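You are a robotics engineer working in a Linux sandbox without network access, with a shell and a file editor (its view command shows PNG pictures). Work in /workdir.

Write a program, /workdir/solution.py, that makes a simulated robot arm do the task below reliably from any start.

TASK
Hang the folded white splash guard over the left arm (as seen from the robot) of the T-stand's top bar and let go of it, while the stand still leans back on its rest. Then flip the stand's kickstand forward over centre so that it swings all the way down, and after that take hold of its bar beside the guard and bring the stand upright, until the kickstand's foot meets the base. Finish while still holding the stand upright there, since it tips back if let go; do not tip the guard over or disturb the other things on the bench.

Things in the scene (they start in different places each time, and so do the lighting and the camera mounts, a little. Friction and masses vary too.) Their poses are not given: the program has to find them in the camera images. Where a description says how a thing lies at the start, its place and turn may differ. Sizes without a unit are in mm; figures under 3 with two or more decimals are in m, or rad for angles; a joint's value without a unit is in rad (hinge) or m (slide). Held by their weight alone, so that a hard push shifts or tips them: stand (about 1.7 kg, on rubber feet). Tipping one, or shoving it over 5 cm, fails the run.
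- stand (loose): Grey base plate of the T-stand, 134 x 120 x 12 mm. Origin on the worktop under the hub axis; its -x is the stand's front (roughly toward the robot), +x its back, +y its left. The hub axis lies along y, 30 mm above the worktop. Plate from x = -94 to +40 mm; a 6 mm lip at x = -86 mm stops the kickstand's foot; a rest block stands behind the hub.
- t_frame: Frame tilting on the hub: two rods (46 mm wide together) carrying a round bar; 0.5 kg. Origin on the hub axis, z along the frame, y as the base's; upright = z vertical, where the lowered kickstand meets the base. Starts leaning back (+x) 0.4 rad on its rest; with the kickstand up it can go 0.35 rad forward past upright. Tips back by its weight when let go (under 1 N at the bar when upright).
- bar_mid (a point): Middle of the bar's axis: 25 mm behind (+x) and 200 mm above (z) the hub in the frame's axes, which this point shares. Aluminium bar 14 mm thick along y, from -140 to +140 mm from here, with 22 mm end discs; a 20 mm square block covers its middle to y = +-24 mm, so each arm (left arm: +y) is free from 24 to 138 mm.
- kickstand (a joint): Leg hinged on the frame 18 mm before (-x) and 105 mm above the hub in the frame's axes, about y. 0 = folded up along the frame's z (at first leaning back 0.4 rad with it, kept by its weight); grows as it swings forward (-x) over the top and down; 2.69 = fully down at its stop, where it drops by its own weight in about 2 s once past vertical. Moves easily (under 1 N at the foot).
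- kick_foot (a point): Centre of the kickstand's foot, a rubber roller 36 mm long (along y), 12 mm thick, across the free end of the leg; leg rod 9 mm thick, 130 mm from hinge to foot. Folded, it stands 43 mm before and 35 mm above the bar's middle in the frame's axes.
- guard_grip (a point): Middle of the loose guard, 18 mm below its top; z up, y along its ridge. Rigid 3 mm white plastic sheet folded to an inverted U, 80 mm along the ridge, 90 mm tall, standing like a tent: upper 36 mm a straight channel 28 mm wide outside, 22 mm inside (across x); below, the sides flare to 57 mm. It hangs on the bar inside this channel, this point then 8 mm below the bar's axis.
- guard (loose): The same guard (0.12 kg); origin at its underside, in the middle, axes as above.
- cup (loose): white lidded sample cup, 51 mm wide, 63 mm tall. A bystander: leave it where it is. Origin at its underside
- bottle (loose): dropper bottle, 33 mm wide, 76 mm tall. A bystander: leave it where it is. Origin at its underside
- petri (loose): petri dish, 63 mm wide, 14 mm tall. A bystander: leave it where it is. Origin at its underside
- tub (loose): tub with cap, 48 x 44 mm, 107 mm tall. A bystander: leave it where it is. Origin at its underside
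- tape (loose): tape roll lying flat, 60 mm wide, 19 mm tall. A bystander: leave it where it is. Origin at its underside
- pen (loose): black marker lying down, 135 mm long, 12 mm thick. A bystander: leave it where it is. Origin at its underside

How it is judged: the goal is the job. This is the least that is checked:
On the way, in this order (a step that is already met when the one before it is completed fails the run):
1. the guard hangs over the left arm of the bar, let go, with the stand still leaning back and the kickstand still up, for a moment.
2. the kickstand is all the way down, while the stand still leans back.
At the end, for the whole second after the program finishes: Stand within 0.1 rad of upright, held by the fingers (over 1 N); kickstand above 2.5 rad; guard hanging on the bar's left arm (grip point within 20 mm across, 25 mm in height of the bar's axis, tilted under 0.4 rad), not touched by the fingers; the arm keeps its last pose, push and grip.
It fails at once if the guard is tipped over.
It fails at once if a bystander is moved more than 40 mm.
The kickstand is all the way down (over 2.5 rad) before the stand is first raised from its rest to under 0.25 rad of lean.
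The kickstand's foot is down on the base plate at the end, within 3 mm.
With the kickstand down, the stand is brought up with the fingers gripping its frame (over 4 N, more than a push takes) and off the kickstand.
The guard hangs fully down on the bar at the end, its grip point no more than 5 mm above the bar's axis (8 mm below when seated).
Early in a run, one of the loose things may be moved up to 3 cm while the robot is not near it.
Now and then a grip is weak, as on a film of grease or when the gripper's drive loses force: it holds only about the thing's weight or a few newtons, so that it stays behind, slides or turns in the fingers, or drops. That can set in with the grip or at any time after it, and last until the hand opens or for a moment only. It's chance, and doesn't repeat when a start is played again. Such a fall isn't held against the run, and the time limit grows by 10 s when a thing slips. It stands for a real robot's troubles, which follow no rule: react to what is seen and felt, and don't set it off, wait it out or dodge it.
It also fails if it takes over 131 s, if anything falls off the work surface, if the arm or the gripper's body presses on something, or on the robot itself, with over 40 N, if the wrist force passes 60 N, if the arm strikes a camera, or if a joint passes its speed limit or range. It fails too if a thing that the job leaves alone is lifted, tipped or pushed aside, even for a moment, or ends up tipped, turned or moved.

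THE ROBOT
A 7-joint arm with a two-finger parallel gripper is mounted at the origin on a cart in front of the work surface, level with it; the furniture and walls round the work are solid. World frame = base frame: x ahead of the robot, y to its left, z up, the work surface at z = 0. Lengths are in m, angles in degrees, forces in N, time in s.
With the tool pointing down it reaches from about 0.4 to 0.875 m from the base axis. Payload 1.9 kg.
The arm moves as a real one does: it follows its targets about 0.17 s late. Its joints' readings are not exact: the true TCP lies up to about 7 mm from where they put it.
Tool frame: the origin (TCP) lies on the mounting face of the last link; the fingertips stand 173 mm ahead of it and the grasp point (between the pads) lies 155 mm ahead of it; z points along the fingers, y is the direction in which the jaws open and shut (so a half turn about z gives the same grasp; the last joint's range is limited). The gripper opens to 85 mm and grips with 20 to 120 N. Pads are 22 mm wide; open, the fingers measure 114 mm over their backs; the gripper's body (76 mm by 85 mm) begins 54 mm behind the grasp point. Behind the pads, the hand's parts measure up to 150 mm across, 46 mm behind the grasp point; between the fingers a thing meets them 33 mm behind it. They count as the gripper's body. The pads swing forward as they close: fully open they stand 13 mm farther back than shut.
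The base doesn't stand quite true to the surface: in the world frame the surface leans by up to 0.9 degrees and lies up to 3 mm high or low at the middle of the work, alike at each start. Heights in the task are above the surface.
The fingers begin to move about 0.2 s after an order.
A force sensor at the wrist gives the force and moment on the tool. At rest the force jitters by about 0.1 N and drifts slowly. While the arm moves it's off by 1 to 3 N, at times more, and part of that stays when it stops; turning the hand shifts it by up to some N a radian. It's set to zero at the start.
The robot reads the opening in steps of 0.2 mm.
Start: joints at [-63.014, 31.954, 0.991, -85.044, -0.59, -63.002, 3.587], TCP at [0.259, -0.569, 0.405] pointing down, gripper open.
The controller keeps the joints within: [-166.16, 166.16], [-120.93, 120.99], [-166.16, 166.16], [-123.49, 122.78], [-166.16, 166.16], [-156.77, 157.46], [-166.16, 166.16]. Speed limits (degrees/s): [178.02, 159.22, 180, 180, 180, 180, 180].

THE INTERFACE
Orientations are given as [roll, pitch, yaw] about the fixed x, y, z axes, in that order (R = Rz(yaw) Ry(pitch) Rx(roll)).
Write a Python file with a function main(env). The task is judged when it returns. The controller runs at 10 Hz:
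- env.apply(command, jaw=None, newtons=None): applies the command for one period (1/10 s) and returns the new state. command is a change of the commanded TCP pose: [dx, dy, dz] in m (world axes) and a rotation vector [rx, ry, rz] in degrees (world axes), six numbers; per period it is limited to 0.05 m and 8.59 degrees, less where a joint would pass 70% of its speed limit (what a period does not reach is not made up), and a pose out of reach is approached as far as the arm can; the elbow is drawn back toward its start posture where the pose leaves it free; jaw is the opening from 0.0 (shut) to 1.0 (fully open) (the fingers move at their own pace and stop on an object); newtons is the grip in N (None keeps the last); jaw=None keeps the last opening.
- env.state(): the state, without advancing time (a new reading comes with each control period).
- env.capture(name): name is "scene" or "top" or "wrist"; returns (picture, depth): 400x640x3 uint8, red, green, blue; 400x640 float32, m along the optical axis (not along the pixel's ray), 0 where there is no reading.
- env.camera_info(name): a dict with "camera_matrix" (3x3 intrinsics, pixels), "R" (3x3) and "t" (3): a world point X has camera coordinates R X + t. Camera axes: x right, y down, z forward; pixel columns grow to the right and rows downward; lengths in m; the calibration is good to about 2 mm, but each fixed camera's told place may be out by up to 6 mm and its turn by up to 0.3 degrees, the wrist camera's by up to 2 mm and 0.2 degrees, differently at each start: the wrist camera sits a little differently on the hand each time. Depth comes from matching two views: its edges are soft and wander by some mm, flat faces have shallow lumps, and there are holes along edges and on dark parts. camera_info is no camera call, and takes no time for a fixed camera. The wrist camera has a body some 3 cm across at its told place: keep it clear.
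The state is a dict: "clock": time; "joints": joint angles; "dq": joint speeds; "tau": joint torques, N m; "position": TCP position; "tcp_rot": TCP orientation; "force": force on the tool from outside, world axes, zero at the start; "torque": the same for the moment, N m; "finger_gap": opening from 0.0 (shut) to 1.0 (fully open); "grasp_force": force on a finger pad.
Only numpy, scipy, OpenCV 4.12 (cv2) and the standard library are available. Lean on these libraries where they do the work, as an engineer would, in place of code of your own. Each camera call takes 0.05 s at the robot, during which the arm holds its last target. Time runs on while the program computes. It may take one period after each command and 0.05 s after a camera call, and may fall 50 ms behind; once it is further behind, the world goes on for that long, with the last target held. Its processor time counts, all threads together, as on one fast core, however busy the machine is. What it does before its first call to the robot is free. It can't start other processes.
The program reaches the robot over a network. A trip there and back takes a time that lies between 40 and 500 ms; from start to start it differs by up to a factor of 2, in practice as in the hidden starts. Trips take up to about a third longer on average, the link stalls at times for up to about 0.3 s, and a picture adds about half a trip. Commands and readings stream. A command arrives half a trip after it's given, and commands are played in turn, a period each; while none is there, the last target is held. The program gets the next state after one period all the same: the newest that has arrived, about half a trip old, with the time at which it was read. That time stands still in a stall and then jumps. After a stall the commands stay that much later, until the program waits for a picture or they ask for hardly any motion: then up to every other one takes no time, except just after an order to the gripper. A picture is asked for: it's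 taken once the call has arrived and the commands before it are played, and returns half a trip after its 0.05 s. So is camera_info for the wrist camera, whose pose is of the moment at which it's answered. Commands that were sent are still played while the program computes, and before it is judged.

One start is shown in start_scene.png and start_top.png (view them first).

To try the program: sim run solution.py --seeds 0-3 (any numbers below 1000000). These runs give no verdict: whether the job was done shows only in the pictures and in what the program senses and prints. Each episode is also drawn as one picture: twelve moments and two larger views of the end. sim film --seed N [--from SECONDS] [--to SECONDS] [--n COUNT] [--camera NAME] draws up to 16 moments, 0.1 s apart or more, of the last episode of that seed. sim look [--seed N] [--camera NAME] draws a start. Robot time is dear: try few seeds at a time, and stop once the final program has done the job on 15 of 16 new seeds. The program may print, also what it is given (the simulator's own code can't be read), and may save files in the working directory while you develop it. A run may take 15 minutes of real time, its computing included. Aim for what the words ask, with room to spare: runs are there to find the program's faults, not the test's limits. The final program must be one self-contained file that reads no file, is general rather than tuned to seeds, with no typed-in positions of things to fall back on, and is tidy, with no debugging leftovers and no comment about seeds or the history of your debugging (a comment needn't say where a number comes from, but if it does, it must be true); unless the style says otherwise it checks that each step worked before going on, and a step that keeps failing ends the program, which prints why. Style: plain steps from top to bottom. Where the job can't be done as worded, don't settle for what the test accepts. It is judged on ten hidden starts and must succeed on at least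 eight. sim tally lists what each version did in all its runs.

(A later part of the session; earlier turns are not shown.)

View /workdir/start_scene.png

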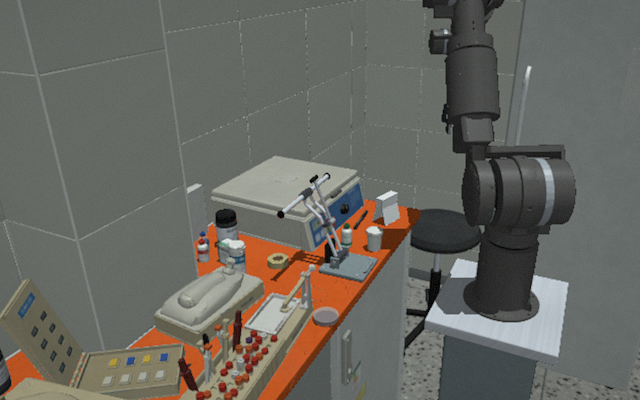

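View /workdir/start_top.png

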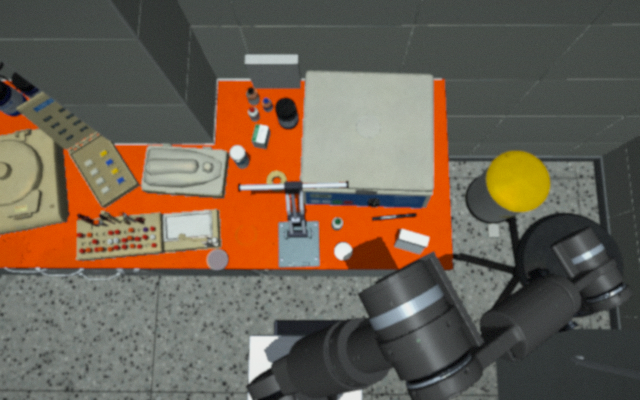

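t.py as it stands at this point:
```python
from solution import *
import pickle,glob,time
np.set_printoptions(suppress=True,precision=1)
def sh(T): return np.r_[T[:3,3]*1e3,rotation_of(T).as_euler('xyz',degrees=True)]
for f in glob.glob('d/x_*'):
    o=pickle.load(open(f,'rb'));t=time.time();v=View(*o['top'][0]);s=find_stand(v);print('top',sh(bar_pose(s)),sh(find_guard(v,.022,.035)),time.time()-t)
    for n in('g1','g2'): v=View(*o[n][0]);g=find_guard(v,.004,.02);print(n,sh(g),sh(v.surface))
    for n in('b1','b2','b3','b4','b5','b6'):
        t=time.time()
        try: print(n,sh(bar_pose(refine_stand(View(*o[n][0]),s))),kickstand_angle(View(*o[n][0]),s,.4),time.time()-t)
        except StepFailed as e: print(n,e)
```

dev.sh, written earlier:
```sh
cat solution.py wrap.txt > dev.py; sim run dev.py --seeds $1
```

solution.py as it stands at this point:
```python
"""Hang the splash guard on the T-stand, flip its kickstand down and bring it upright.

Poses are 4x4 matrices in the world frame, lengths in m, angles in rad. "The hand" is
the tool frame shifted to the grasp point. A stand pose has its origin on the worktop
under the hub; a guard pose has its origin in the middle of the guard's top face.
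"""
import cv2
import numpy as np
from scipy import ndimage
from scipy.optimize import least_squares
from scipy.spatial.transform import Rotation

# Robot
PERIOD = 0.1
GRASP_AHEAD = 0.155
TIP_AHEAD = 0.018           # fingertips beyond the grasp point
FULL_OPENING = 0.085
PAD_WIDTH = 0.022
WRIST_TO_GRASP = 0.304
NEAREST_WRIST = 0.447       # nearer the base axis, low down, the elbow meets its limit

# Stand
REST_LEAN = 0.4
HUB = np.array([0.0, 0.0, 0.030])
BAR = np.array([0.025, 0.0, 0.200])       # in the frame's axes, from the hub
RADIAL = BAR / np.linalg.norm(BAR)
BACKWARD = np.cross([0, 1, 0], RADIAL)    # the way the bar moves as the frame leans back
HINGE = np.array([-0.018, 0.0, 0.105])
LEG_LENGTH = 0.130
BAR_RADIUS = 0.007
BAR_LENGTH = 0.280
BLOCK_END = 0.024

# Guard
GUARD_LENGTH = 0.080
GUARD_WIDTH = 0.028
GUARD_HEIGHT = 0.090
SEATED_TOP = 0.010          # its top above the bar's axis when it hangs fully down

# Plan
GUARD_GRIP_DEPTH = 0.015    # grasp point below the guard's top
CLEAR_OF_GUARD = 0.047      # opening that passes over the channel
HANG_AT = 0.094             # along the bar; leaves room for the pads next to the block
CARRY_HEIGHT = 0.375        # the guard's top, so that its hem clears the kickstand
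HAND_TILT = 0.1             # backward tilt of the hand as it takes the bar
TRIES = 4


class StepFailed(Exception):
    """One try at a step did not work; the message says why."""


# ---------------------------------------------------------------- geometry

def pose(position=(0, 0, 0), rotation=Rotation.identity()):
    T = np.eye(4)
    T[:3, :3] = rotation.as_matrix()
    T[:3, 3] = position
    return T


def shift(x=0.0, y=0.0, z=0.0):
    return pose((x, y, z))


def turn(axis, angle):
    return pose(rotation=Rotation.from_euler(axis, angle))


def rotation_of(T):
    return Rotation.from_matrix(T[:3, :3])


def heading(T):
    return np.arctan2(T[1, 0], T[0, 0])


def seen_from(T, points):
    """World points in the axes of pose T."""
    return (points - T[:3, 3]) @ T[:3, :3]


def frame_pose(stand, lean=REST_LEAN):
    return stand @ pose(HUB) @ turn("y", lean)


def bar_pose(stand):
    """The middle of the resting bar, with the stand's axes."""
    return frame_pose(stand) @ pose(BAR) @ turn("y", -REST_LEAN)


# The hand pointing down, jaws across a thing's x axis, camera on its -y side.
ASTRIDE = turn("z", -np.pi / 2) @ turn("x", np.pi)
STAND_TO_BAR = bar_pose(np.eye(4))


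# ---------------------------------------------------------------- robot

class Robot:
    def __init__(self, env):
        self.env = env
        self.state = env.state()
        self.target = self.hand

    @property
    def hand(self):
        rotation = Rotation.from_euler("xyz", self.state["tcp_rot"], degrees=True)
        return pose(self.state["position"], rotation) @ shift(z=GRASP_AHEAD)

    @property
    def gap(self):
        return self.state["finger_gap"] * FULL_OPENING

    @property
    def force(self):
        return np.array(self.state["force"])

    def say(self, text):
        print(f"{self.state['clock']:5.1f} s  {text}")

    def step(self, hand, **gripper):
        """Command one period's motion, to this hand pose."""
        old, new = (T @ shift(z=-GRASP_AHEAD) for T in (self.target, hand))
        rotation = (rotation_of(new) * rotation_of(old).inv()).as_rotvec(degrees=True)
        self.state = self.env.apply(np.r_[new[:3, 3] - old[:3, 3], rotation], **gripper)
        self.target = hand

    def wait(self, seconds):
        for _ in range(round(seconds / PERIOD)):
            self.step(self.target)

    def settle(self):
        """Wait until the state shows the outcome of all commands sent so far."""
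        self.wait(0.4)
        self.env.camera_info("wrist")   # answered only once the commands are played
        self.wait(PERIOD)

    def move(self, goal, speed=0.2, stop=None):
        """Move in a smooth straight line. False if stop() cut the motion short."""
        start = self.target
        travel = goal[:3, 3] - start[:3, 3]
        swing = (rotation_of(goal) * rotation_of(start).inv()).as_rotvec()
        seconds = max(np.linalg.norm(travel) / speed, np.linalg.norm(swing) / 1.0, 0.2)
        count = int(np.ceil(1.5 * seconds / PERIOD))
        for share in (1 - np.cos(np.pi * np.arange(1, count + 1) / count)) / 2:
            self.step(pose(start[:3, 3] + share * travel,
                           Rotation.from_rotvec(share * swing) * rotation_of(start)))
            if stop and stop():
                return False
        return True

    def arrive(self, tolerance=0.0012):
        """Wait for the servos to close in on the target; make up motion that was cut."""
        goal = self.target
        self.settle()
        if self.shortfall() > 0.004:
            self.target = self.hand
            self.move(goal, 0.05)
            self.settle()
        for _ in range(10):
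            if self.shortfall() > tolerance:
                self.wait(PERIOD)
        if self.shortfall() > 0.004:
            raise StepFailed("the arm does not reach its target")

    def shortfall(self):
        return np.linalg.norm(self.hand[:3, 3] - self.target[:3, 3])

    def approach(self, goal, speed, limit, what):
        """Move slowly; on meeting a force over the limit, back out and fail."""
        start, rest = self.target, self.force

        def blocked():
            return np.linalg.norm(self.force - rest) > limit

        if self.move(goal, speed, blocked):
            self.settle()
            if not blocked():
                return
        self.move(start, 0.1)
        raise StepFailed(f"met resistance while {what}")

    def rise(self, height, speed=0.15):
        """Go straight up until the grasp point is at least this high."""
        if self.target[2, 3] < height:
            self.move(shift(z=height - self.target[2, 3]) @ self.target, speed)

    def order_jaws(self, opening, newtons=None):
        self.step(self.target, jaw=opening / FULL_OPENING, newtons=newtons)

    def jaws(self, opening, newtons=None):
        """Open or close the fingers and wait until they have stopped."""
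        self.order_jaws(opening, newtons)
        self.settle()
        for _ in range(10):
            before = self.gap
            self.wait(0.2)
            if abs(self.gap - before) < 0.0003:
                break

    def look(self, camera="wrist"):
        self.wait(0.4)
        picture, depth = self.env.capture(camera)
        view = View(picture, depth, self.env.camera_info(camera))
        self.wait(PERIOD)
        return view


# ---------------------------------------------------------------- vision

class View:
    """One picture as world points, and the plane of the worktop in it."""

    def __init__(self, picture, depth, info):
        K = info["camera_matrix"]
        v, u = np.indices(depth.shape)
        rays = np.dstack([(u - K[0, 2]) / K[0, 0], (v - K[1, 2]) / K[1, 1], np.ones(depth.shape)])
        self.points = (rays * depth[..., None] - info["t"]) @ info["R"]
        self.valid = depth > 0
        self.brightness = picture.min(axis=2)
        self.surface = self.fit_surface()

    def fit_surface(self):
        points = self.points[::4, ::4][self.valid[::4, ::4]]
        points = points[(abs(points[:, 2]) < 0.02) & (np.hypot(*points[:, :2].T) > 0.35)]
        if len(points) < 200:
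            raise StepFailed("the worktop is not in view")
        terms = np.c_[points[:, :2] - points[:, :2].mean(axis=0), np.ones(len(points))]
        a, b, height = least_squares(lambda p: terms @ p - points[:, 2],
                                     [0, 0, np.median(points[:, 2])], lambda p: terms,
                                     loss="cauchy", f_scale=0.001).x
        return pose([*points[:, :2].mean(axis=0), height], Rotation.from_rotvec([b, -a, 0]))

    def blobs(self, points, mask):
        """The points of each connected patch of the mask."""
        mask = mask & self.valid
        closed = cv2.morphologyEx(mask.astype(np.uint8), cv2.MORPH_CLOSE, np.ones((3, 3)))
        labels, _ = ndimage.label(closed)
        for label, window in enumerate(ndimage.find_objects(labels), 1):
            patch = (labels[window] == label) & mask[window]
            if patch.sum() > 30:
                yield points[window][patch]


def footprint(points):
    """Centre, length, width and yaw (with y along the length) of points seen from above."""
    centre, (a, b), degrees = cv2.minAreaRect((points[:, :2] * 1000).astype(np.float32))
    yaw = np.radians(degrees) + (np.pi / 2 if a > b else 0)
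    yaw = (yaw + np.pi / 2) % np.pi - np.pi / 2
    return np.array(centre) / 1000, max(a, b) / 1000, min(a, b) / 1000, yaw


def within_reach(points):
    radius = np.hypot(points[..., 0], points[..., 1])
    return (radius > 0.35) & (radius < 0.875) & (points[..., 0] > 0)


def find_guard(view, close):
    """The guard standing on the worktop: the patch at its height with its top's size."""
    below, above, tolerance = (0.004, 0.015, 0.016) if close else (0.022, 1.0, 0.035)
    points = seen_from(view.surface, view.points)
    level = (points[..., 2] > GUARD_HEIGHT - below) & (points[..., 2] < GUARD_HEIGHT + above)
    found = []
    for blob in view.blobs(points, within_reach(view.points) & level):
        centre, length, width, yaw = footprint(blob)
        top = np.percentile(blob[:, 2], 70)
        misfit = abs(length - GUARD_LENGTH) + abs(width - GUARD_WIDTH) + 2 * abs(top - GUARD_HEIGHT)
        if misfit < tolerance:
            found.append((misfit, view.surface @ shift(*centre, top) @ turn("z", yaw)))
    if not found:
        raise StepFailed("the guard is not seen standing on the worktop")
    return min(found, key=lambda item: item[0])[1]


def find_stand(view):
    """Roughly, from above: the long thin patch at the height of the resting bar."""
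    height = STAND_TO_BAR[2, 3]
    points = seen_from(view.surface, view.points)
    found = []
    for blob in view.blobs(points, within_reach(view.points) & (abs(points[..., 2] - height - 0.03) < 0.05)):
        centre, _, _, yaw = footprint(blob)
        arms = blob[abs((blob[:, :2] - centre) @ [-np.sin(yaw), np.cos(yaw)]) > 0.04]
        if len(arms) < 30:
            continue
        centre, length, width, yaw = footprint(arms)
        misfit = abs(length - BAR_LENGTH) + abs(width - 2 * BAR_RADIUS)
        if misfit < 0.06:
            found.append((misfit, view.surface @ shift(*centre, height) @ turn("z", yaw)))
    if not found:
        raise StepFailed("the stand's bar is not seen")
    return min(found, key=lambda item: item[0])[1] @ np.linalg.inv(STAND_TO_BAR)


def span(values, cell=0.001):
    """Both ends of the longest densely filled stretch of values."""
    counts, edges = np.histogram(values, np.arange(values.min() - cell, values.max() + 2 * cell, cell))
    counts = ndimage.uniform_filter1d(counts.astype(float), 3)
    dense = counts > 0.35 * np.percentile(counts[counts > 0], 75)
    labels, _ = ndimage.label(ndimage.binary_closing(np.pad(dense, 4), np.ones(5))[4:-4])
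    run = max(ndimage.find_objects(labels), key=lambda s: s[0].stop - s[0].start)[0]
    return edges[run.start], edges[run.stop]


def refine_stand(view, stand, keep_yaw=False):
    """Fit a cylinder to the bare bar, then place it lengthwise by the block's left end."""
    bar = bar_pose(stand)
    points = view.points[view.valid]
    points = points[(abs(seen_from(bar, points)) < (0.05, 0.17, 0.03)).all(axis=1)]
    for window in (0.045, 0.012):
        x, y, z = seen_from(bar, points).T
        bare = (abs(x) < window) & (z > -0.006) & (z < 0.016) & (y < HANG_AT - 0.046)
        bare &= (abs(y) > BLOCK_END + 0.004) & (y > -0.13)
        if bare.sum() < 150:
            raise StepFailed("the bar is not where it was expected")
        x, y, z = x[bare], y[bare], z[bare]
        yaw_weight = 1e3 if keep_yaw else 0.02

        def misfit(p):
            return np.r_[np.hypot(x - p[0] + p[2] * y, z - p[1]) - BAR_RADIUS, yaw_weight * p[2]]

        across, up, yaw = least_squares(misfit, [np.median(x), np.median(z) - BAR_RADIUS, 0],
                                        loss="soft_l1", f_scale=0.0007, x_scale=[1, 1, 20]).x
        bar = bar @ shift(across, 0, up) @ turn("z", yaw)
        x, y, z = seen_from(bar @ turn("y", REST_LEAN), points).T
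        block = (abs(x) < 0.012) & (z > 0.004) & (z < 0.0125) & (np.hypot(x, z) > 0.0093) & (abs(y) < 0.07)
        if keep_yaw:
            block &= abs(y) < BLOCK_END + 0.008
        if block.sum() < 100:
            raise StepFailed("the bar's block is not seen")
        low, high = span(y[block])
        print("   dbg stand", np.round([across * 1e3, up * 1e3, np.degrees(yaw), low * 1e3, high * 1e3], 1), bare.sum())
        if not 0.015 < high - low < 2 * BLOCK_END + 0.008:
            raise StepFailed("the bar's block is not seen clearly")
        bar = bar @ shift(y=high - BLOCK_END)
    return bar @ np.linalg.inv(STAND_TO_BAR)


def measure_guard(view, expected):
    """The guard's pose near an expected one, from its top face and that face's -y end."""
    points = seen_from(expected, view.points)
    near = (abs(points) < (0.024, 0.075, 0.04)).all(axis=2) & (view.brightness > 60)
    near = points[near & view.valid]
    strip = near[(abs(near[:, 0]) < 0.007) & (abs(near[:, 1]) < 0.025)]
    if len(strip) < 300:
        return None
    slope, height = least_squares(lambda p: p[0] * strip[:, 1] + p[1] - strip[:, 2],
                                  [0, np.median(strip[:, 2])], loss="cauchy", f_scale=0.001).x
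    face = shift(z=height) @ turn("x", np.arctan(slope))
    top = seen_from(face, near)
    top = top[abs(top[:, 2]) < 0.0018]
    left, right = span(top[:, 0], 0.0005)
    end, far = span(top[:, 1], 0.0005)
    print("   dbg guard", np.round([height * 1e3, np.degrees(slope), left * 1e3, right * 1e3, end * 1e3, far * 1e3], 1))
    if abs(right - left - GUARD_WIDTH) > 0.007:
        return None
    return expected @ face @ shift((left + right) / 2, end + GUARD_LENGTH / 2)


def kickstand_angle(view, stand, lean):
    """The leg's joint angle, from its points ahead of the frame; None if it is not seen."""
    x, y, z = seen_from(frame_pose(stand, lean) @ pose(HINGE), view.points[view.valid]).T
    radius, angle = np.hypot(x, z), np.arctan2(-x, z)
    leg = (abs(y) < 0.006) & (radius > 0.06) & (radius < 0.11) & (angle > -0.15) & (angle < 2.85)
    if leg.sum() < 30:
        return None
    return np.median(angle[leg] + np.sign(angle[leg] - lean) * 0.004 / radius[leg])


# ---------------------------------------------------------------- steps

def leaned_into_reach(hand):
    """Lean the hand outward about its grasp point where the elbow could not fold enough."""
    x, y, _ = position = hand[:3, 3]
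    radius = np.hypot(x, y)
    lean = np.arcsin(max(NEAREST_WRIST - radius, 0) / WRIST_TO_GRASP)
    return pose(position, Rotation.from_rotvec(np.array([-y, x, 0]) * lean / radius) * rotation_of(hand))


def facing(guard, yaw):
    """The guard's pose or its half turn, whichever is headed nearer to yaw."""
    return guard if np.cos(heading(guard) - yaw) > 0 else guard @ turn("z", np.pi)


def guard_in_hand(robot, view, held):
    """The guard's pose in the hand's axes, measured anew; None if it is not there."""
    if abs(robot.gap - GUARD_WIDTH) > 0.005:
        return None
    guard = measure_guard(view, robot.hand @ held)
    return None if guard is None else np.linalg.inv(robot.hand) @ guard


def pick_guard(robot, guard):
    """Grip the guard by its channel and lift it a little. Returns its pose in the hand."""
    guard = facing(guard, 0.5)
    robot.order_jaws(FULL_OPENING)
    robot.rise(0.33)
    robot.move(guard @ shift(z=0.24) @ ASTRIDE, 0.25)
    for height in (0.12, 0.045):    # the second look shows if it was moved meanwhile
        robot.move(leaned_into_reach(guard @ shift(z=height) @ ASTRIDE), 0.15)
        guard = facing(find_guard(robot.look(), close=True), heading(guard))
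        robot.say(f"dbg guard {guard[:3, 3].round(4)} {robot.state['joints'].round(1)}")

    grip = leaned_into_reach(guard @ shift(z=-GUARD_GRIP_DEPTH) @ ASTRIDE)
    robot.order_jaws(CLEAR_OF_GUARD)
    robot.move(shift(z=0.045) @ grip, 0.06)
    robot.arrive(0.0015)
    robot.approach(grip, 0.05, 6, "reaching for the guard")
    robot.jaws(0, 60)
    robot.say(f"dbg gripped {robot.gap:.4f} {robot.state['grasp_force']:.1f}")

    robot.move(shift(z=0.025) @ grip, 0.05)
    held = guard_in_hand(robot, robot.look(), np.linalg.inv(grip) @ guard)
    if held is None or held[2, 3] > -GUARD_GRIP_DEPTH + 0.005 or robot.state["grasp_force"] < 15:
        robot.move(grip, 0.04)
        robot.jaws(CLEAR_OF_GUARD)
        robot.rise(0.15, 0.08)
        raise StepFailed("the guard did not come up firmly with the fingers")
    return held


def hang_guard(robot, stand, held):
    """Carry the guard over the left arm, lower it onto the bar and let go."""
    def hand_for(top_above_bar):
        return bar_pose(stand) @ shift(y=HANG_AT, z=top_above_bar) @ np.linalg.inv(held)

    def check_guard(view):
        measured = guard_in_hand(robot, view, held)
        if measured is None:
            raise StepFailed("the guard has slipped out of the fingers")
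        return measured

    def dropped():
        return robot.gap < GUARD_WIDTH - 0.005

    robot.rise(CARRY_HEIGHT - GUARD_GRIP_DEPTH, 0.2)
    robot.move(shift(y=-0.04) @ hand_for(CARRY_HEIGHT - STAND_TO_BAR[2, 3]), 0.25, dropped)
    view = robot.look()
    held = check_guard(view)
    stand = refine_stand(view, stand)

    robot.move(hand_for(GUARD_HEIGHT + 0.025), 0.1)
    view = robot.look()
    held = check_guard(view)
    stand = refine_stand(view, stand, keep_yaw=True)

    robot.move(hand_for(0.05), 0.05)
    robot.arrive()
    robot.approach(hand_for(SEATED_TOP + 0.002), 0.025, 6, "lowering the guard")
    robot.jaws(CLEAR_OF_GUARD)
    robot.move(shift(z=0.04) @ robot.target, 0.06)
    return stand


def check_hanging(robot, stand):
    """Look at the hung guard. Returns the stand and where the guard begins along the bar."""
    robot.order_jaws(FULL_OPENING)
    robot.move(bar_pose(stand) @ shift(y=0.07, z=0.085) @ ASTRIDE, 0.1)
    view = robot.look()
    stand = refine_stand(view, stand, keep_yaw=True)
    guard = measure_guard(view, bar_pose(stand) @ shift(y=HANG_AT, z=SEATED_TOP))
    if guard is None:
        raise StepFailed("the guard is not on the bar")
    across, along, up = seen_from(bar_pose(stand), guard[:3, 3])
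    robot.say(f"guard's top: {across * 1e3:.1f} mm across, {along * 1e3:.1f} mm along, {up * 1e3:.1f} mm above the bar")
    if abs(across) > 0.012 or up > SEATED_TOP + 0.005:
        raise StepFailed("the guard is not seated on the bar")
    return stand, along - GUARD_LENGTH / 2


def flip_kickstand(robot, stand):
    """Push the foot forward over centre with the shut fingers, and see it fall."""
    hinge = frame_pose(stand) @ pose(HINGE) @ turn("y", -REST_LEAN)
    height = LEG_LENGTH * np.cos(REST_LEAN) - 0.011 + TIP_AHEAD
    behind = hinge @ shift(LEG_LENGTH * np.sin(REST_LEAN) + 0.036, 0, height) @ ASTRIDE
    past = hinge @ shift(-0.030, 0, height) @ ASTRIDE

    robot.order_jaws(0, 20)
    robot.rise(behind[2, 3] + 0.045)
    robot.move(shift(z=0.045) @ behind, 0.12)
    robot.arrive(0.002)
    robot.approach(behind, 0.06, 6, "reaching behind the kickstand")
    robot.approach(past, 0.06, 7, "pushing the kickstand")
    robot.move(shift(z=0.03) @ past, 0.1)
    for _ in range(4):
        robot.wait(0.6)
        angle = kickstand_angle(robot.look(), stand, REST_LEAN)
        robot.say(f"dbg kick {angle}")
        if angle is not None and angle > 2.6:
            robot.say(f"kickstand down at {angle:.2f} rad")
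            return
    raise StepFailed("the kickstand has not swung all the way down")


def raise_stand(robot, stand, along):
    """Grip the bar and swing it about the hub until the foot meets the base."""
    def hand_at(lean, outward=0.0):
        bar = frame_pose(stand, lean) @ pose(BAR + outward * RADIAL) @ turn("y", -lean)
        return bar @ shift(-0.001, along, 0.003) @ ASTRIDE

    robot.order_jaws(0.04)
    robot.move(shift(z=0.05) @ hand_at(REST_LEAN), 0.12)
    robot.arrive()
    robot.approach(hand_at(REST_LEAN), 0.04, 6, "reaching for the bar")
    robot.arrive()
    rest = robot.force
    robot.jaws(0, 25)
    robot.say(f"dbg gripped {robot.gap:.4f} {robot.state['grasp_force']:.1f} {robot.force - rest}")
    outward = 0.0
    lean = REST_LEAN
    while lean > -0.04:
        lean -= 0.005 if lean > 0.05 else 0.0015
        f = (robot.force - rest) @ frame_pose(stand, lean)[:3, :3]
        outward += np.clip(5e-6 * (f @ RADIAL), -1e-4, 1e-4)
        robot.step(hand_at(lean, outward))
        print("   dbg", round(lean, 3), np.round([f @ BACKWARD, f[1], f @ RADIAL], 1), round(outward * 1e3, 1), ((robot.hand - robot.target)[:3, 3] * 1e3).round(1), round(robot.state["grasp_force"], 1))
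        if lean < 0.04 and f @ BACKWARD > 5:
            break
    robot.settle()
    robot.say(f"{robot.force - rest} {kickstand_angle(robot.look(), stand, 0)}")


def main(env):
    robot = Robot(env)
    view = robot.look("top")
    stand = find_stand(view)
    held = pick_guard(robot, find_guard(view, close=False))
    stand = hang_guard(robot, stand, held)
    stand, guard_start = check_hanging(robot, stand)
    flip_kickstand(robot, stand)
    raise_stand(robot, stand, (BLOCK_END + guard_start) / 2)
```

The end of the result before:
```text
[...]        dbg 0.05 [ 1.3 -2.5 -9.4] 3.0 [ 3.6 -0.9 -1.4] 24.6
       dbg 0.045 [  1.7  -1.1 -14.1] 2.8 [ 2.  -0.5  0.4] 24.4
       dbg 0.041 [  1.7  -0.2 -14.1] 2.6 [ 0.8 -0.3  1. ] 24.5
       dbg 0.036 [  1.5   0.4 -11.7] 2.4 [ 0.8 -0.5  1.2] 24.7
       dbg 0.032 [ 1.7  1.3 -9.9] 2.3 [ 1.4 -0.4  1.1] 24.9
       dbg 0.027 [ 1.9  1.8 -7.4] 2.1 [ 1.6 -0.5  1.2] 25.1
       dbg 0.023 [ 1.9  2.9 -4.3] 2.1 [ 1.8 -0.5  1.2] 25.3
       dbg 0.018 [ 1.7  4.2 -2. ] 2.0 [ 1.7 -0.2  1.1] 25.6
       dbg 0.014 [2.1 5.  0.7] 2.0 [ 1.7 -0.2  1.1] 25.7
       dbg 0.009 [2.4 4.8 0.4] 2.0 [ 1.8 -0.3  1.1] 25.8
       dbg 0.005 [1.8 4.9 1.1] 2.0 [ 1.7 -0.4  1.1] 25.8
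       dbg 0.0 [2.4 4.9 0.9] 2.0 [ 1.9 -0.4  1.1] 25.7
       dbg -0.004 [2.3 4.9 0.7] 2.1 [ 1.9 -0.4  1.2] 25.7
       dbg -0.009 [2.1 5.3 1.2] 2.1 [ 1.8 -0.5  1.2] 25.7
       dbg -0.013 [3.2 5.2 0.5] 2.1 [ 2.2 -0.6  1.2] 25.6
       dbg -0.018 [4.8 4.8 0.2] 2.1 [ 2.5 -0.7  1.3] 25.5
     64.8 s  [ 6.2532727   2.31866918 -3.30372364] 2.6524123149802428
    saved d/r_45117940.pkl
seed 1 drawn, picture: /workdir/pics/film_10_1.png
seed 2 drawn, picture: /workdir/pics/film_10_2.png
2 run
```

```bash
cd /workdir; cat > t.py <<'E'
from solution import *
import pickle,glob
np.set_printoptions(suppress=True,precision=1)
tiles=[]
for f in ('d/r_80466386.pkl','d/r_39230602.pkl','d/r_45117940.pkl'):
    P=pickle.load(open(f,'rb'))['pics']; V=[View(*p[2:]) for p in P]
    s=find_stand(V[0]); s=refine_stand(V[4],s); s=refine_stand(V[6],s,True)
    q=seen_from(s,V[-1].points[V[-1].valid]); q=q[(abs(q[:,1])<.05)&(q[:,2]<.05)&(abs(q[:,0]+.06)<.06)]
    im=np.zeros((400,1200,3),np.uint8)
    for p in q: im[int(np.clip(380-p[2]*1e4,0,399)),int((p[0]+.12)*1e4)]=(255,255,255) if .007<abs(p[1])<.016 else (0,0,255) if abs(p[1])>.022 else (0,160,0)
    for z in (.012,.024): im[int(380-z*1e4),::8]=(255,255,0)
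    tiles.append(cv2.dilate(im,np.ones((2,2))))
cv2.imwrite('a.png',np.vstack(tiles))
E
python3 t.py >/dev/null
```

View /workdir/a.png

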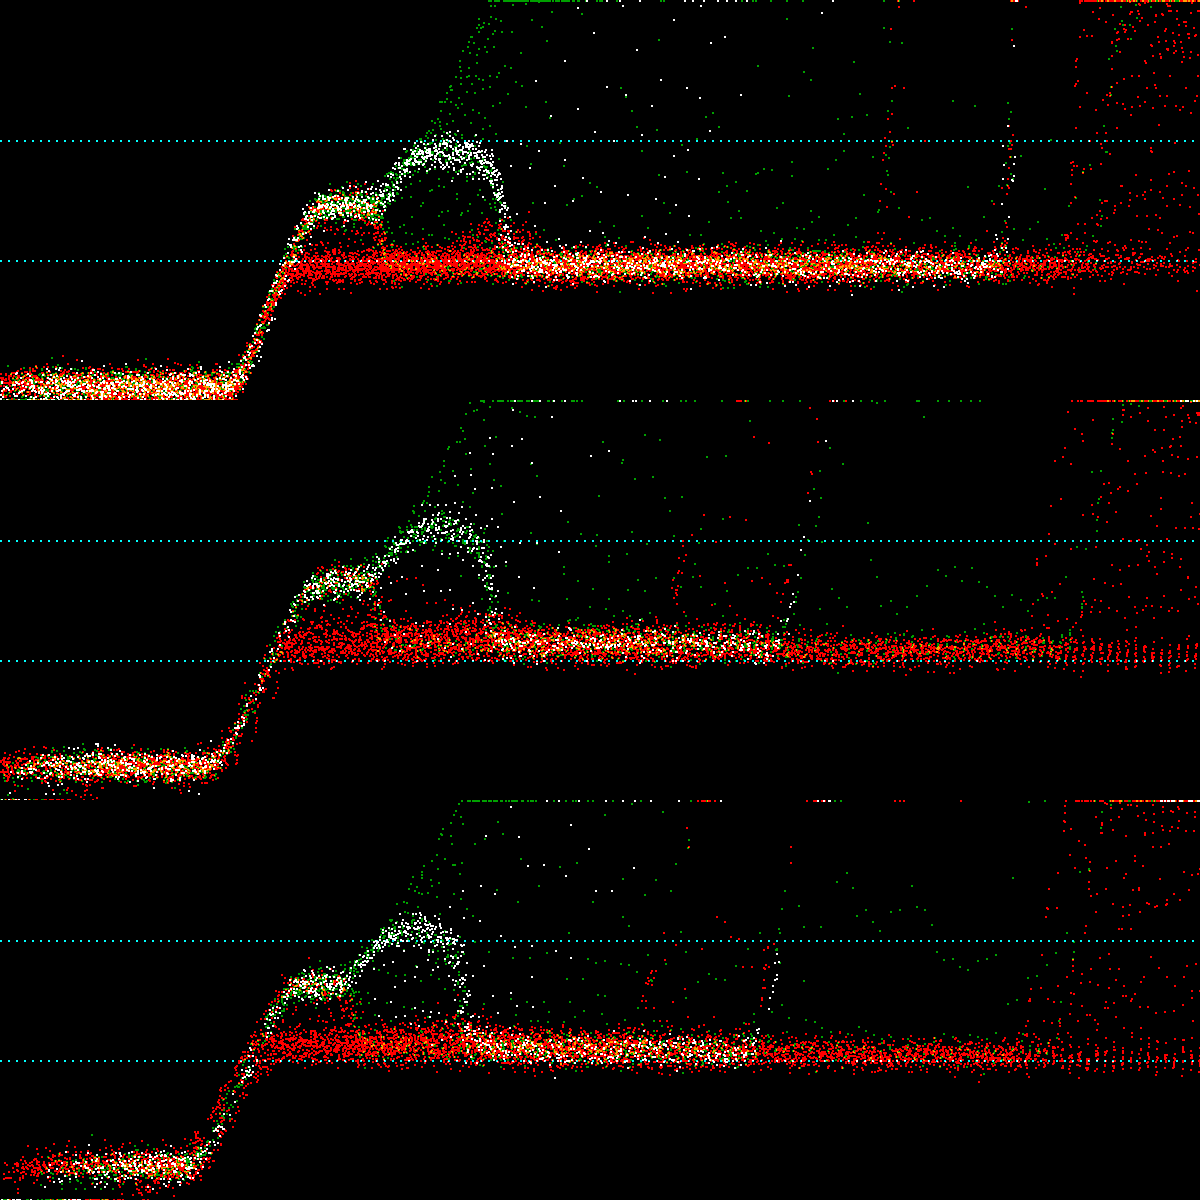

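```bash
cd /workdir; python3 - <<'E'
s=open('solution.py').read()
s=s.replace('''        print("   dbg stand", np.round([across * 1e3, up * 1e3, np.degrees(yaw), low * 1e3, high * 1e3], 1), bare.sum())\n''','')
s=s.replace('''    print("   dbg guard", np.round([height * 1e3, np.degrees(slope), left * 1e3, right * 1e3, end * 1e3, far * 1e3], 1))\n''','').replace("end, far = span","end, _ = span")
s=s.replace("for window in (0.045, 0.012):","for window in (0.045, 0.012, 0.012):")
s=s.replace("HAND_TILT = 0.1             # backward tilt of the hand as it takes the bar\n","GUARD_NEWTONS = 60\nBAR_NEWTONS = 25\n")
s=s.replace("BAR_RADIUS =","FOOT_THICKNESS = 0.012\nFOOT_X = -0.076             # where the foot meets the base plate\nBAR_RADIUS =")
s=s.replace('''    def say(self''','''    def grips(self, width, newtons):
        """Whether the fingers squeeze a thing of this width about as hard as ordered."""
        return abs(self.gap - width) < 0.004 and self.state["grasp_force"] > 0.6 * newtons

    def say(self''')
s=s.replace("        self.target = self.hand\n\n","        self.target = self.home = self.hand\n\n",1)
a=s.index("# ---------------------------------------------------------------- steps")
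s=s[:a]+'''def foot_clearance(view, stand):
    """The gap between the lowered foot and the base plate."""
    x, y, z = seen_from(stand @ shift(FOOT_X), view.points[view.valid]).T
    foot = (abs(x) < 0.008) & (abs(y) > 0.007) & (abs(y) < 0.016) & (z > 0.019) & (z < 0.045)
    plate = (abs(x - 0.01) < 0.012) & (abs(y) > 0.024) & (abs(y) < 0.045) & (z < 0.02)
    if foot.sum() < 15 or plate.sum() < 15:
        raise StepFailed("the kickstand's foot is not seen over the base plate")
    return np.percentile(z[foot], 70) - np.median(z[plate]) - FOOT_THICKNESS


# ---------------------------------------------------------------- the guard

def leaned_into_reach(hand):
    """Lean the hand outward about its grasp point where the elbow could not fold enough."""
    x, y, _ = position = hand[:3, 3]
    radius = np.hypot(x, y)
    lean = np.arcsin(max(NEAREST_WRIST - radius, 0) / WRIST_TO_GRASP)
    return pose(position, Rotation.from_rotvec(np.array([-y, x, 0]) * lean / radius) * rotation_of(hand))


def facing(guard, yaw):
    """The guard's pose or its half turn, whichever is headed nearer to yaw."""
    return guard if np.cos(heading(guard) - yaw) > 0 else guard @ turn("z", np.pi)


def guard_in_hand(robot, view, held):
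    """The guard's pose in the hand's axes, measured anew; None if it is not there."""
    if abs(robot.gap - GUARD_WIDTH) > 0.005:
        return None
    guard = measure_guard(view, robot.hand @ held)
    return None if guard is None else np.linalg.inv(robot.hand) @ guard


def hover_over_guard(robot, guard):
    """Bring the open hand just above the standing guard. Returns the guard's exact pose."""
    guard = facing(guard, 0.5)
    robot.order_jaws(FULL_OPENING)
    robot.rise(0.33)
    robot.move(guard @ shift(z=0.24) @ ASTRIDE, 0.25)
    for height in (0.12, 0.045):    # the second look shows if it was moved meanwhile
        robot.move(leaned_into_reach(guard @ shift(z=height) @ ASTRIDE), 0.15)
        guard = facing(find_guard(robot.look(), close=True), heading(guard))
    return guard


def lift_guard(robot, guard):
    """Grip the guard by its channel and lift it a little. Returns its pose in the hand."""
    grip = leaned_into_reach(guard @ shift(z=-GUARD_GRIP_DEPTH) @ ASTRIDE)
    above = shift(z=0.045) @ grip
    robot.order_jaws(CLEAR_OF_GUARD)
    robot.move(above, 0.06)
    robot.arrive(0.002)
    robot.approach(grip, 0.05, 6, "reaching for the guard")
    robot.jaws(0, GUARD_NEWTONS)
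    trouble = f"weak grip on the guard ({robot.state['grasp_force']:.0f} N, {robot.gap * 1e3:.0f} mm)"
    if robot.grips(GUARD_WIDTH, GUARD_NEWTONS):
        robot.move(shift(z=0.015) @ grip, 0.04)
        held = guard_in_hand(robot, robot.look(), np.linalg.inv(grip) @ guard)
        robot.say(f"dbg held {None if held is None else (held[:3, 3] * 1e3).round(1)} {robot.state['grasp_force']:.0f}")
        if held is not None and held[2, 3] < 0.004 - GUARD_GRIP_DEPTH \\
                and robot.grips(GUARD_WIDTH, GUARD_NEWTONS):
            return held
        trouble = "the guard did not come up firmly with the fingers"
        robot.move(grip, 0.04)
    robot.jaws(CLEAR_OF_GUARD)
    robot.move(above, 0.08)
    raise StepFailed(trouble)


def pick_guard(robot, guard):
    """Take the guard from the worktop, looking again before each new try."""
    guard = hover_over_guard(robot, guard)

    def look_again():
        nonlocal guard
        robot.jaws(FULL_OPENING)
        robot.move(leaned_into_reach(guard @ shift(z=0.045) @ ASTRIDE), 0.1)
        guard = facing(find_guard(robot.look(), close=True), heading(guard))

    return insist(robot, "picking up the guard", lambda: lift_guard(robot, guard), look_again)


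def lower_guard(robot, stand, held):
    """Carry the guard over the left arm and lower it onto the bar. Returns the stand's pose."""
    def hand_for(top_above_bar, along=HANG_AT):
        return bar_pose(stand) @ shift(y=along, z=top_above_bar) @ np.linalg.inv(held)

    def dropped():
        return robot.gap < GUARD_WIDTH - 0.005

    def look_from(hand, speed, keep_yaw):
        nonlocal stand, held
        robot.move(hand, speed, dropped)
        view = robot.look()
        held = guard_in_hand(robot, view, held)
        if held is None:
            raise GuardLost("the guard has slipped out of the fingers")
        before, stand = stand, refine_stand(view, stand, keep_yaw)
        robot.say(f"dbg held {(held[:3, 3] * 1e3).round(1)} {robot.state['grasp_force']:.0f} stand {(stand - before)[:3, 3].round(4)} {np.degrees(heading(stand)):.1f}")
        return np.linalg.norm(bar_pose(stand)[:2, 3] - bar_pose(before)[:2, 3])

    robot.rise(CARRY_HEIGHT - GUARD_GRIP_DEPTH, 0.2)
    for _ in range(3):      # until the bar has been seen from squarely above
        if look_from(hand_for(CARRY_HEIGHT - STAND_TO_BAR[2, 3], 0.05), 0.25, False) < 0.008:
            break
    look_from(hand_for(GUARD_HEIGHT + 0.025), 0.1, True)
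    robot.move(hand_for(0.05), 0.05, dropped)
    robot.arrive()
    if not dropped():
        robot.approach(hand_for(SEATED_TOP + 0.002), 0.025, 6, "lowering the guard")
    return stand


def inspect_bar(robot, stand):
    """Look at the left arm. Returns the stand's pose and the pose of the guard on it, or None."""
    robot.order_jaws(FULL_OPENING)
    robot.move(bar_pose(stand) @ shift(y=0.07, z=0.085) @ ASTRIDE, 0.12)
    view = robot.look()
    stand = refine_stand(view, stand, keep_yaw=True)
    return stand, measure_guard(view, bar_pose(stand) @ shift(y=HANG_AT, z=SEATED_TOP))


def hang_guard(robot):
    """Hang the guard and see it seated. Returns the stand's pose and where to grip the bar."""
    view = robot.look("top")
    stand = find_stand(view)
    held = pick_guard(robot, find_guard(view, close=False))
    for _ in range(TRIES):
        stand = insist(robot, "lowering the guard", lambda: lower_guard(robot, stand, held))
        robot.jaws(CLEAR_OF_GUARD)
        robot.move(shift(z=0.04) @ robot.target, 0.06)
        stand, guard = inspect_bar(robot, stand)
        if guard is None:
            raise GuardLost("the guard is not on the bar")
        across, along, up = seen_from(bar_pose(stand), guard[:3, 3])
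        room = along - GUARD_LENGTH / 2 - BLOCK_END
        robot.say(f"guard's top {up * 1e3:.1f} mm above the bar, {across * 1e3:.1f} mm across, "
                  f"{room * 1e3:.1f} mm from the block")
        if abs(across) < 0.008 and up < SEATED_TOP + 0.004 and room > PAD_WIDTH + 0.005:
            return stand, BLOCK_END + room / 2
        held = insist(robot, "taking the guard up again", lambda: lift_guard(robot, guard))
    raise GiveUp("the guard does not sit right on the bar")


def clear_the_view(robot):
    """Take the empty hand up and back to where it started."""
    robot.jaws(CLEAR_OF_GUARD)
    robot.rise(0.33)
    robot.move(shift(z=0.33 - robot.home[2, 3]) @ robot.home, 0.35)


# ---------------------------------------------------------------- the stand

def flip_kickstand(robot, stand):
    """Push the foot forward over centre with the shut fingers, and see it fall."""
    hinge = frame_pose(stand) @ pose(HINGE) @ turn("y", -REST_LEAN)
    height = LEG_LENGTH * np.cos(REST_LEAN) - 0.011 + TIP_AHEAD
    behind = hinge @ shift(LEG_LENGTH * np.sin(REST_LEAN) + 0.036, 0, height) @ ASTRIDE
    past = hinge @ shift(-0.030, 0, height) @ ASTRIDE

    robot.order_jaws(0, 20)
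    robot.rise(behind[2, 3] + 0.045)
    robot.move(shift(z=0.045) @ behind, 0.12)
    robot.arrive(0.003)
    robot.approach(behind, 0.06, 6, "reaching behind the kickstand")
    robot.approach(past, 0.06, 7, "pushing the kickstand")
    robot.move(shift(z=0.03) @ past, 0.1)
    for _ in range(4):
        robot.wait(0.6)
        angle = kickstand_angle(robot.look(), stand, REST_LEAN)
        if angle is not None and angle > 2.6:
            robot.say(f"kickstand down at {angle:.2f} rad")
            return
    raise StepFailed("the kickstand has not swung all the way down")


class Swing:
    """The hand, pointing down, on the bar's arc about the hub; the bar turns between the pads."""

    def __init__(self, robot, stand, along):
        self.robot, self.stand, self.along = robot, stand, along
        self.lean = REST_LEAN
        self.free_force = None
        self.drift = self.give = 0.0

    def hand(self):
        bar = frame_pose(self.stand, self.lean) @ pose(BAR + (self.drift + self.give) * RADIAL)
        return bar @ turn("y", -self.lean) @ shift(-0.001, self.along, 0.003) @ ASTRIDE

    def lean_reached(self):
        """The lean that the arm's latest reading corresponds to."""
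        behind = self.robot.hand[:3, 3] - self.robot.target[:3, 3]
        return self.lean + behind @ frame_pose(self.stand, self.lean)[:3, :3] @ BACKWARD / BAR[2]

    def step(self, change):
        """Swing on for a period, yielding along the frame. Returns the force against raising."""
        force = (self.robot.force - self.free_force) @ frame_pose(self.stand, self.lean)[:3, :3]
        excess = np.clip(force @ RADIAL - 3, -15, 15)   # a light press keeps the base planted
        self.drift += 4e-6 * excess
        self.give += 0.3 * (5e-5 * excess - self.give)
        self.lean += change
        self.robot.step(self.hand())
        LOG.append((self.lean, self.lean_reached(), force @ BACKWARD, force[1], force @ RADIAL, self.robot.state["grasp_force"]))
        return force @ BACKWARD


LOG = []


def bring_upright(robot, swing):
    """Swing the gripped frame forward until the foot is felt and seen on the base plate."""
    def advance(change):
        force = swing.step(change)
        if not robot.grips(2 * BAR_RADIUS, BAR_NEWTONS):
            raise StepFailed(f"weak grip on the bar ({robot.state['grasp_force']:.0f} N, {robot.gap * 1e3:.0f} mm)")
        if force > 12:
            raise StepFailed("the frame does not swing freely")
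        return force

    speed = 0.0
    while swing.lean > 0.03:
        speed = min(speed + 0.0005, 0.005, 0.08 * swing.lean - 0.001)
        advance(-speed)
    forces = []
    while swing.lean > -0.035:
        forces.append(advance(-0.001))
        if len(forces) > 12 and np.mean(forces[-2:]) > np.median(forces) + 1.5:
            break
    touch = swing.lean_reached()
    while swing.lean < touch:       # undo what was sent before the touch was felt
        advance(0.002)

    for _ in range(TRIES):
        clearance = foot_clearance(robot.look(), swing.stand)
        advance(0)
        if clearance < 0.001:
            robot.say(f"upright: lean {swing.lean_reached():.3f} rad, foot {clearance * 1e3:.1f} mm "
                      f"above the plate, grip {robot.state['grasp_force']:.0f} N")
            return
        for _ in range(round(min(clearance / -FOOT_X, 0.03) / 0.001)):
            advance(-0.001)
    raise StepFailed("the kickstand's foot does not meet the base")


def raise_stand(robot, stand, along):
    """Grip the bar between block and guard and bring the stand upright; lay it back on failure."""
    swing = Swing(robot, stand, along)
    above = shift(z=0.05) @ swing.hand()
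    robot.order_jaws(0.04)
    robot.move(above, 0.12)
    robot.arrive()
    robot.approach(swing.hand(), 0.04, 6, "reaching for the bar")
    robot.arrive()
    swing.free_force = robot.force
    robot.jaws(0, BAR_NEWTONS)
    try:
        bring_upright(robot, swing)
    except StepFailed:
        while swing.lean < REST_LEAN - 0.01:
            swing.step(0.008)
        robot.jaws(0.04)
        robot.move(above, 0.08)
        raise


# ---------------------------------------------------------------- the job

def insist(robot, what, step, recover=None, failure=StepFailed):
    """Run a step until it works, a few times at most."""
    for attempt in range(TRIES):
        if attempt and recover:
            recover()
        try:
            return step()
        except failure as why:
            robot.say(f"{what}: {why}")
    raise GiveUp(f"{what} failed {TRIES} times")


def main(env):
    robot = Robot(env)
    try:
        # 1. Hang the guard over the left arm and let go of it.
        stand, along = insist(robot, "hanging the guard", lambda: hang_guard(robot),
                              lambda: clear_the_view(robot), (StepFailed, GuardLost))

        # 2. Flip the kickstand over centre.
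        insist(robot, "flipping the kickstand", lambda: flip_kickstand(robot, stand))

        # 3. Take the bar beside the guard, bring the stand upright and keep holding it.
        def look_again():
            nonlocal stand, along
            stand, guard = inspect_bar(robot, stand)
            if guard is None:
                raise GiveUp("the guard is no longer on the bar")
            along = (BLOCK_END + seen_from(bar_pose(stand), guard[:3, 3])[1] - GUARD_LENGTH / 2) / 2

        insist(robot, "raising the stand", lambda: raise_stand(robot, stand, along), look_again)
    except (GiveUp, StepFailed) as why:
        robot.say(f"stopped: {why}")
'''
s=s.replace('''# ---------------------------------------------------------------- geometry''','''class GuardLost(Exception):
    """The guard is no longer in the hand and has to be found again."""


class GiveUp(Exception):
    """The job cannot go on."""


# ---------------------------------------------------------------- geometry''')
open('solution.py','w').write(s)
w=open('wrap.txt').read()
w=w.replace("    f='d/r_","""    if LOG:
        L=np.array(LOG); print('raise: tang/lat/rad min',L[:,2:5].min(0).round(1),'max',L[:,2:5].max(0).round(1),'last',L[-1].round(3),'minlean',L[:,0].min().round(3)); rec['raise']=L
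    f='d/r_""")
open('wrap.txt','w').write(w)
E
sh dev.sh 3-8
```

```text
seed 3: ran (67.52 s)
  peaks (forces smoothed over 0.04 s; joint_speed as a share of its limit): {'wrist_N': 20.08, 'joint_speed': 0.29}
  printed:
     14.9 s  dbg held [  1.6   0.3 -14.6] 59
     20.2 s  dbg held [  1.7   0.1 -14.6] 59 stand [-0.0037  0.0115 -0.0007] 2.2
     21.8 s  dbg held [  1.2  -0.  -14.6] 59 stand [ 0.0002  0.0019 -0.0007] 2.3
     24.1 s  dbg held [  1.5  -0.1 -14.6] 59 stand [-0.0008 -0.001   0.0011] 2.3
     34.1 s  guard's top 11.0 mm above the bar, -0.8 mm across, 30.6 mm from the block
     44.3 s  kickstand down at 2.71 rad
     66.0 s  upright: lean -0.011 rad, foot -0.2 mm above the plate, grip 26 N
    raise: tang/lat/rad min [  1.1  -0.9 -14.6] max [ 5.8  7.4 18.2] last [-5.0000e-03 -1.1000e-02  4.9770e+00  3.6670e+00 -2.2600e+00  2.6003e+01] minlean -0.015
    saved d/r_88382982.pkl
seed 4: ran (69.28 s)
  peaks (forces smoothed over 0.04 s; joint_speed as a share of its limit): {'wrist_N': 15.37, 'joint_speed': 0.38}
  printed:
     15.2 s  dbg held [  1.8  -0.1 -14.6] 59
     21.6 s  dbg held [  1.9   0.1 -14.6] 59 stand [0.0012 0.005  0.0044] -9.0
     24.1 s  dbg held [  1.8  -0.1 -14.5] 59 stand [-0.0003 -0.0011  0.0007] -9.0
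     34.6 s  guard's top 11.1 mm above the bar, -0.7 mm across, 31.0 mm from the block
     45.3 s  kickstand down at 2.70 rad
     67.6 s  upright: lean -0.011 rad, foot -0.3 mm above the plate, grip 26 N
    raise: tang/lat/rad min [  1.   -3.3 -14.9] max [ 5.5  8.4 14.8] last [-6.000e-03 -1.100e-02  4.422e+00  2.491e+00 -4.332e+00  2.566e+01] minlean -0.016
    saved d/r_35696781.pkl
seed 5: ran (68.86 s)
  peaks (forces smoothed over 0.04 s; joint_speed as a share of its limit): {'wrist_N': 17.53, 'joint_speed': 0.45}
  printed:
     14.5 s  dbg held [  1.    0.6 -14.7] 59
     20.4 s  dbg held [  0.6   0.6 -14.7] 59 stand [-0.0008  0.0125  0.0028] -4.5
     21.9 s  dbg held [  1.    0.4 -14.7] 59 stand [ 0.0001 -0.0018  0.0013] -4.4
     24.2 s  dbg held [  1.    0.5 -14.7] 59 stand [-0.0009 -0.0018 -0.0005] -4.4
     34.0 s  guard's top 10.7 mm above the bar, -0.4 mm across, 30.5 mm from the block
     44.1 s  kickstand down at 2.69 rad
     67.3 s  upright: lean -0.010 rad, foot -0.8 mm above the plate, grip 27 N
    raise: tang/lat/rad min [ 1.8  2.9 -0.7] max [ 7.   9.7 16.3] last [-6.0000e-03 -1.0000e-02  6.9100e+00  4.8020e+00  2.2690e+00  2.6623e+01] minlean -0.024
    saved d/r_50324152.pkl
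seed 6: ran (66.79 s)
  peaks (forces smoothed over 0.04 s; joint_speed as a share of its limit): {'wrist_N': 15.16, 'joint_speed': 0.36}
  printed:
     14.3 s  dbg held [  1.7   0.6 -13.9] 59
     20.0 s  dbg held [  1.6   0.5 -13.9] 59 stand [-0.0067  0.0045 -0.0008] -2.5
     21.6 s  dbg held [  1.3   0.7 -13.9] 59 stand [ 0.0002 -0.0009  0.0005] -2.6
     23.9 s  dbg held [  1.6   0.7 -13.9] 59 stand [-0.0002 -0.0002 -0.0004] -2.6
     33.8 s  guard's top 11.2 mm above the bar, -0.7 mm across, 28.6 mm from the block
     44.0 s  kickstand down at 2.69 rad
     65.3 s  upright: lean -0.008 rad, foot -0.6 mm above the plate, grip 26 N
    raise: tang/lat/rad min [  1.6  -4.8 -14.4] max [ 6.1  8.  14.9] last [-3.0000e-03 -8.0000e-03  5.1220e+00  3.8190e+00 -1.7190e+00  2.6349e+01] minlean -0.013
    saved d/r_54681374.pkl
seed 7: ran (72.59 s)
  peaks (forces smoothed over 0.04 s; joint_speed as a share of its limit): {'wrist_N': 16.28, 'joint_speed': 0.4}
  printed:
     16.5 s  dbg held [  3.4  -0.5 -15.3] 59
     22.2 s  dbg held [  3.5  -0.6 -15.3] 59 stand [ 0.0164  0.0109 -0.    ] -5.4
     24.0 s  dbg held [  3.6  -0.7 -15.2] 59 stand [ 0.0005 -0.0007  0.0005] -5.8
     26.5 s  dbg held [  3.6  -0.5 -15.2] 59 stand [-0.0004 -0.0007  0.0004] -5.8
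     37.1 s  guard's top 10.8 mm above the bar, -0.8 mm across, 31.5 mm from the block
     48.1 s  kickstand down at 2.69 rad
     71.0 s  upright: lean -0.017 rad, foot 0.0 mm above the plate, grip 27 N
    raise: tang/lat/rad min [ -0.6  -4.3 -15. ] max [ 7.1  8.  17.1] last [-1.2000e-02 -1.7000e-02  7.1420e+00  2.9430e+00  1.3170e+00  2.6591e+01] minlean -0.022
    saved d/r_37445801.pkl
seed 8: ran (66.88 s)
  peaks (forces smoothed over 0.04 s; joint_speed as a share of its limit): {'wrist_N': 17.24, 'joint_speed': 0.39}
  printed:
     14.6 s  dbg held [  1.5  -0.6 -14.1] 59
     20.5 s  dbg held [  1.5  -0.8 -14.1] 59 stand [-0.0054  0.0092 -0.0049] 6.9
     22.0 s  dbg held [  1.5  -0.8 -14.1] 59 stand [ 0.0001 -0.0018  0.0001] 7.1
     24.2 s  dbg held [  1.5  -0.8 -14.1] 59 stand [ 0.0006 -0.0013  0.0002] 7.1
     34.0 s  guard's top 11.0 mm above the bar, -1.2 mm across, 29.5 mm from the block
     44.2 s  kickstand down at 2.69 rad
     65.3 s  upright: lean -0.008 rad, foot -0.5 mm above the plate, grip 27 N
    raise: tang/lat/rad min [  1.7  -3.3 -15.9] max [ 5.9  8.9 17.8] last [-5.0000e-03 -8.0000e-03  5.5070e+00  4.7820e+00  1.4650e+00  2.6957e+01] minlean -0.013
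    saved d/r_19166339.pkl
seed 3 drawn, picture: /workdir/pics/film_16_3.png
seed 4 drawn, picture: /workdir/pics/film_16_4.png
seed 5 drawn, picture: /workdir/pics/film_16_5.png
seed 6 drawn, picture: /workdir/pics/film_16_6.png
seed 7 drawn, picture: /workdir/pics/film_16_7.png
seed 8 drawn, picture: /workdir/pics/film_16_8.png
6 run
```

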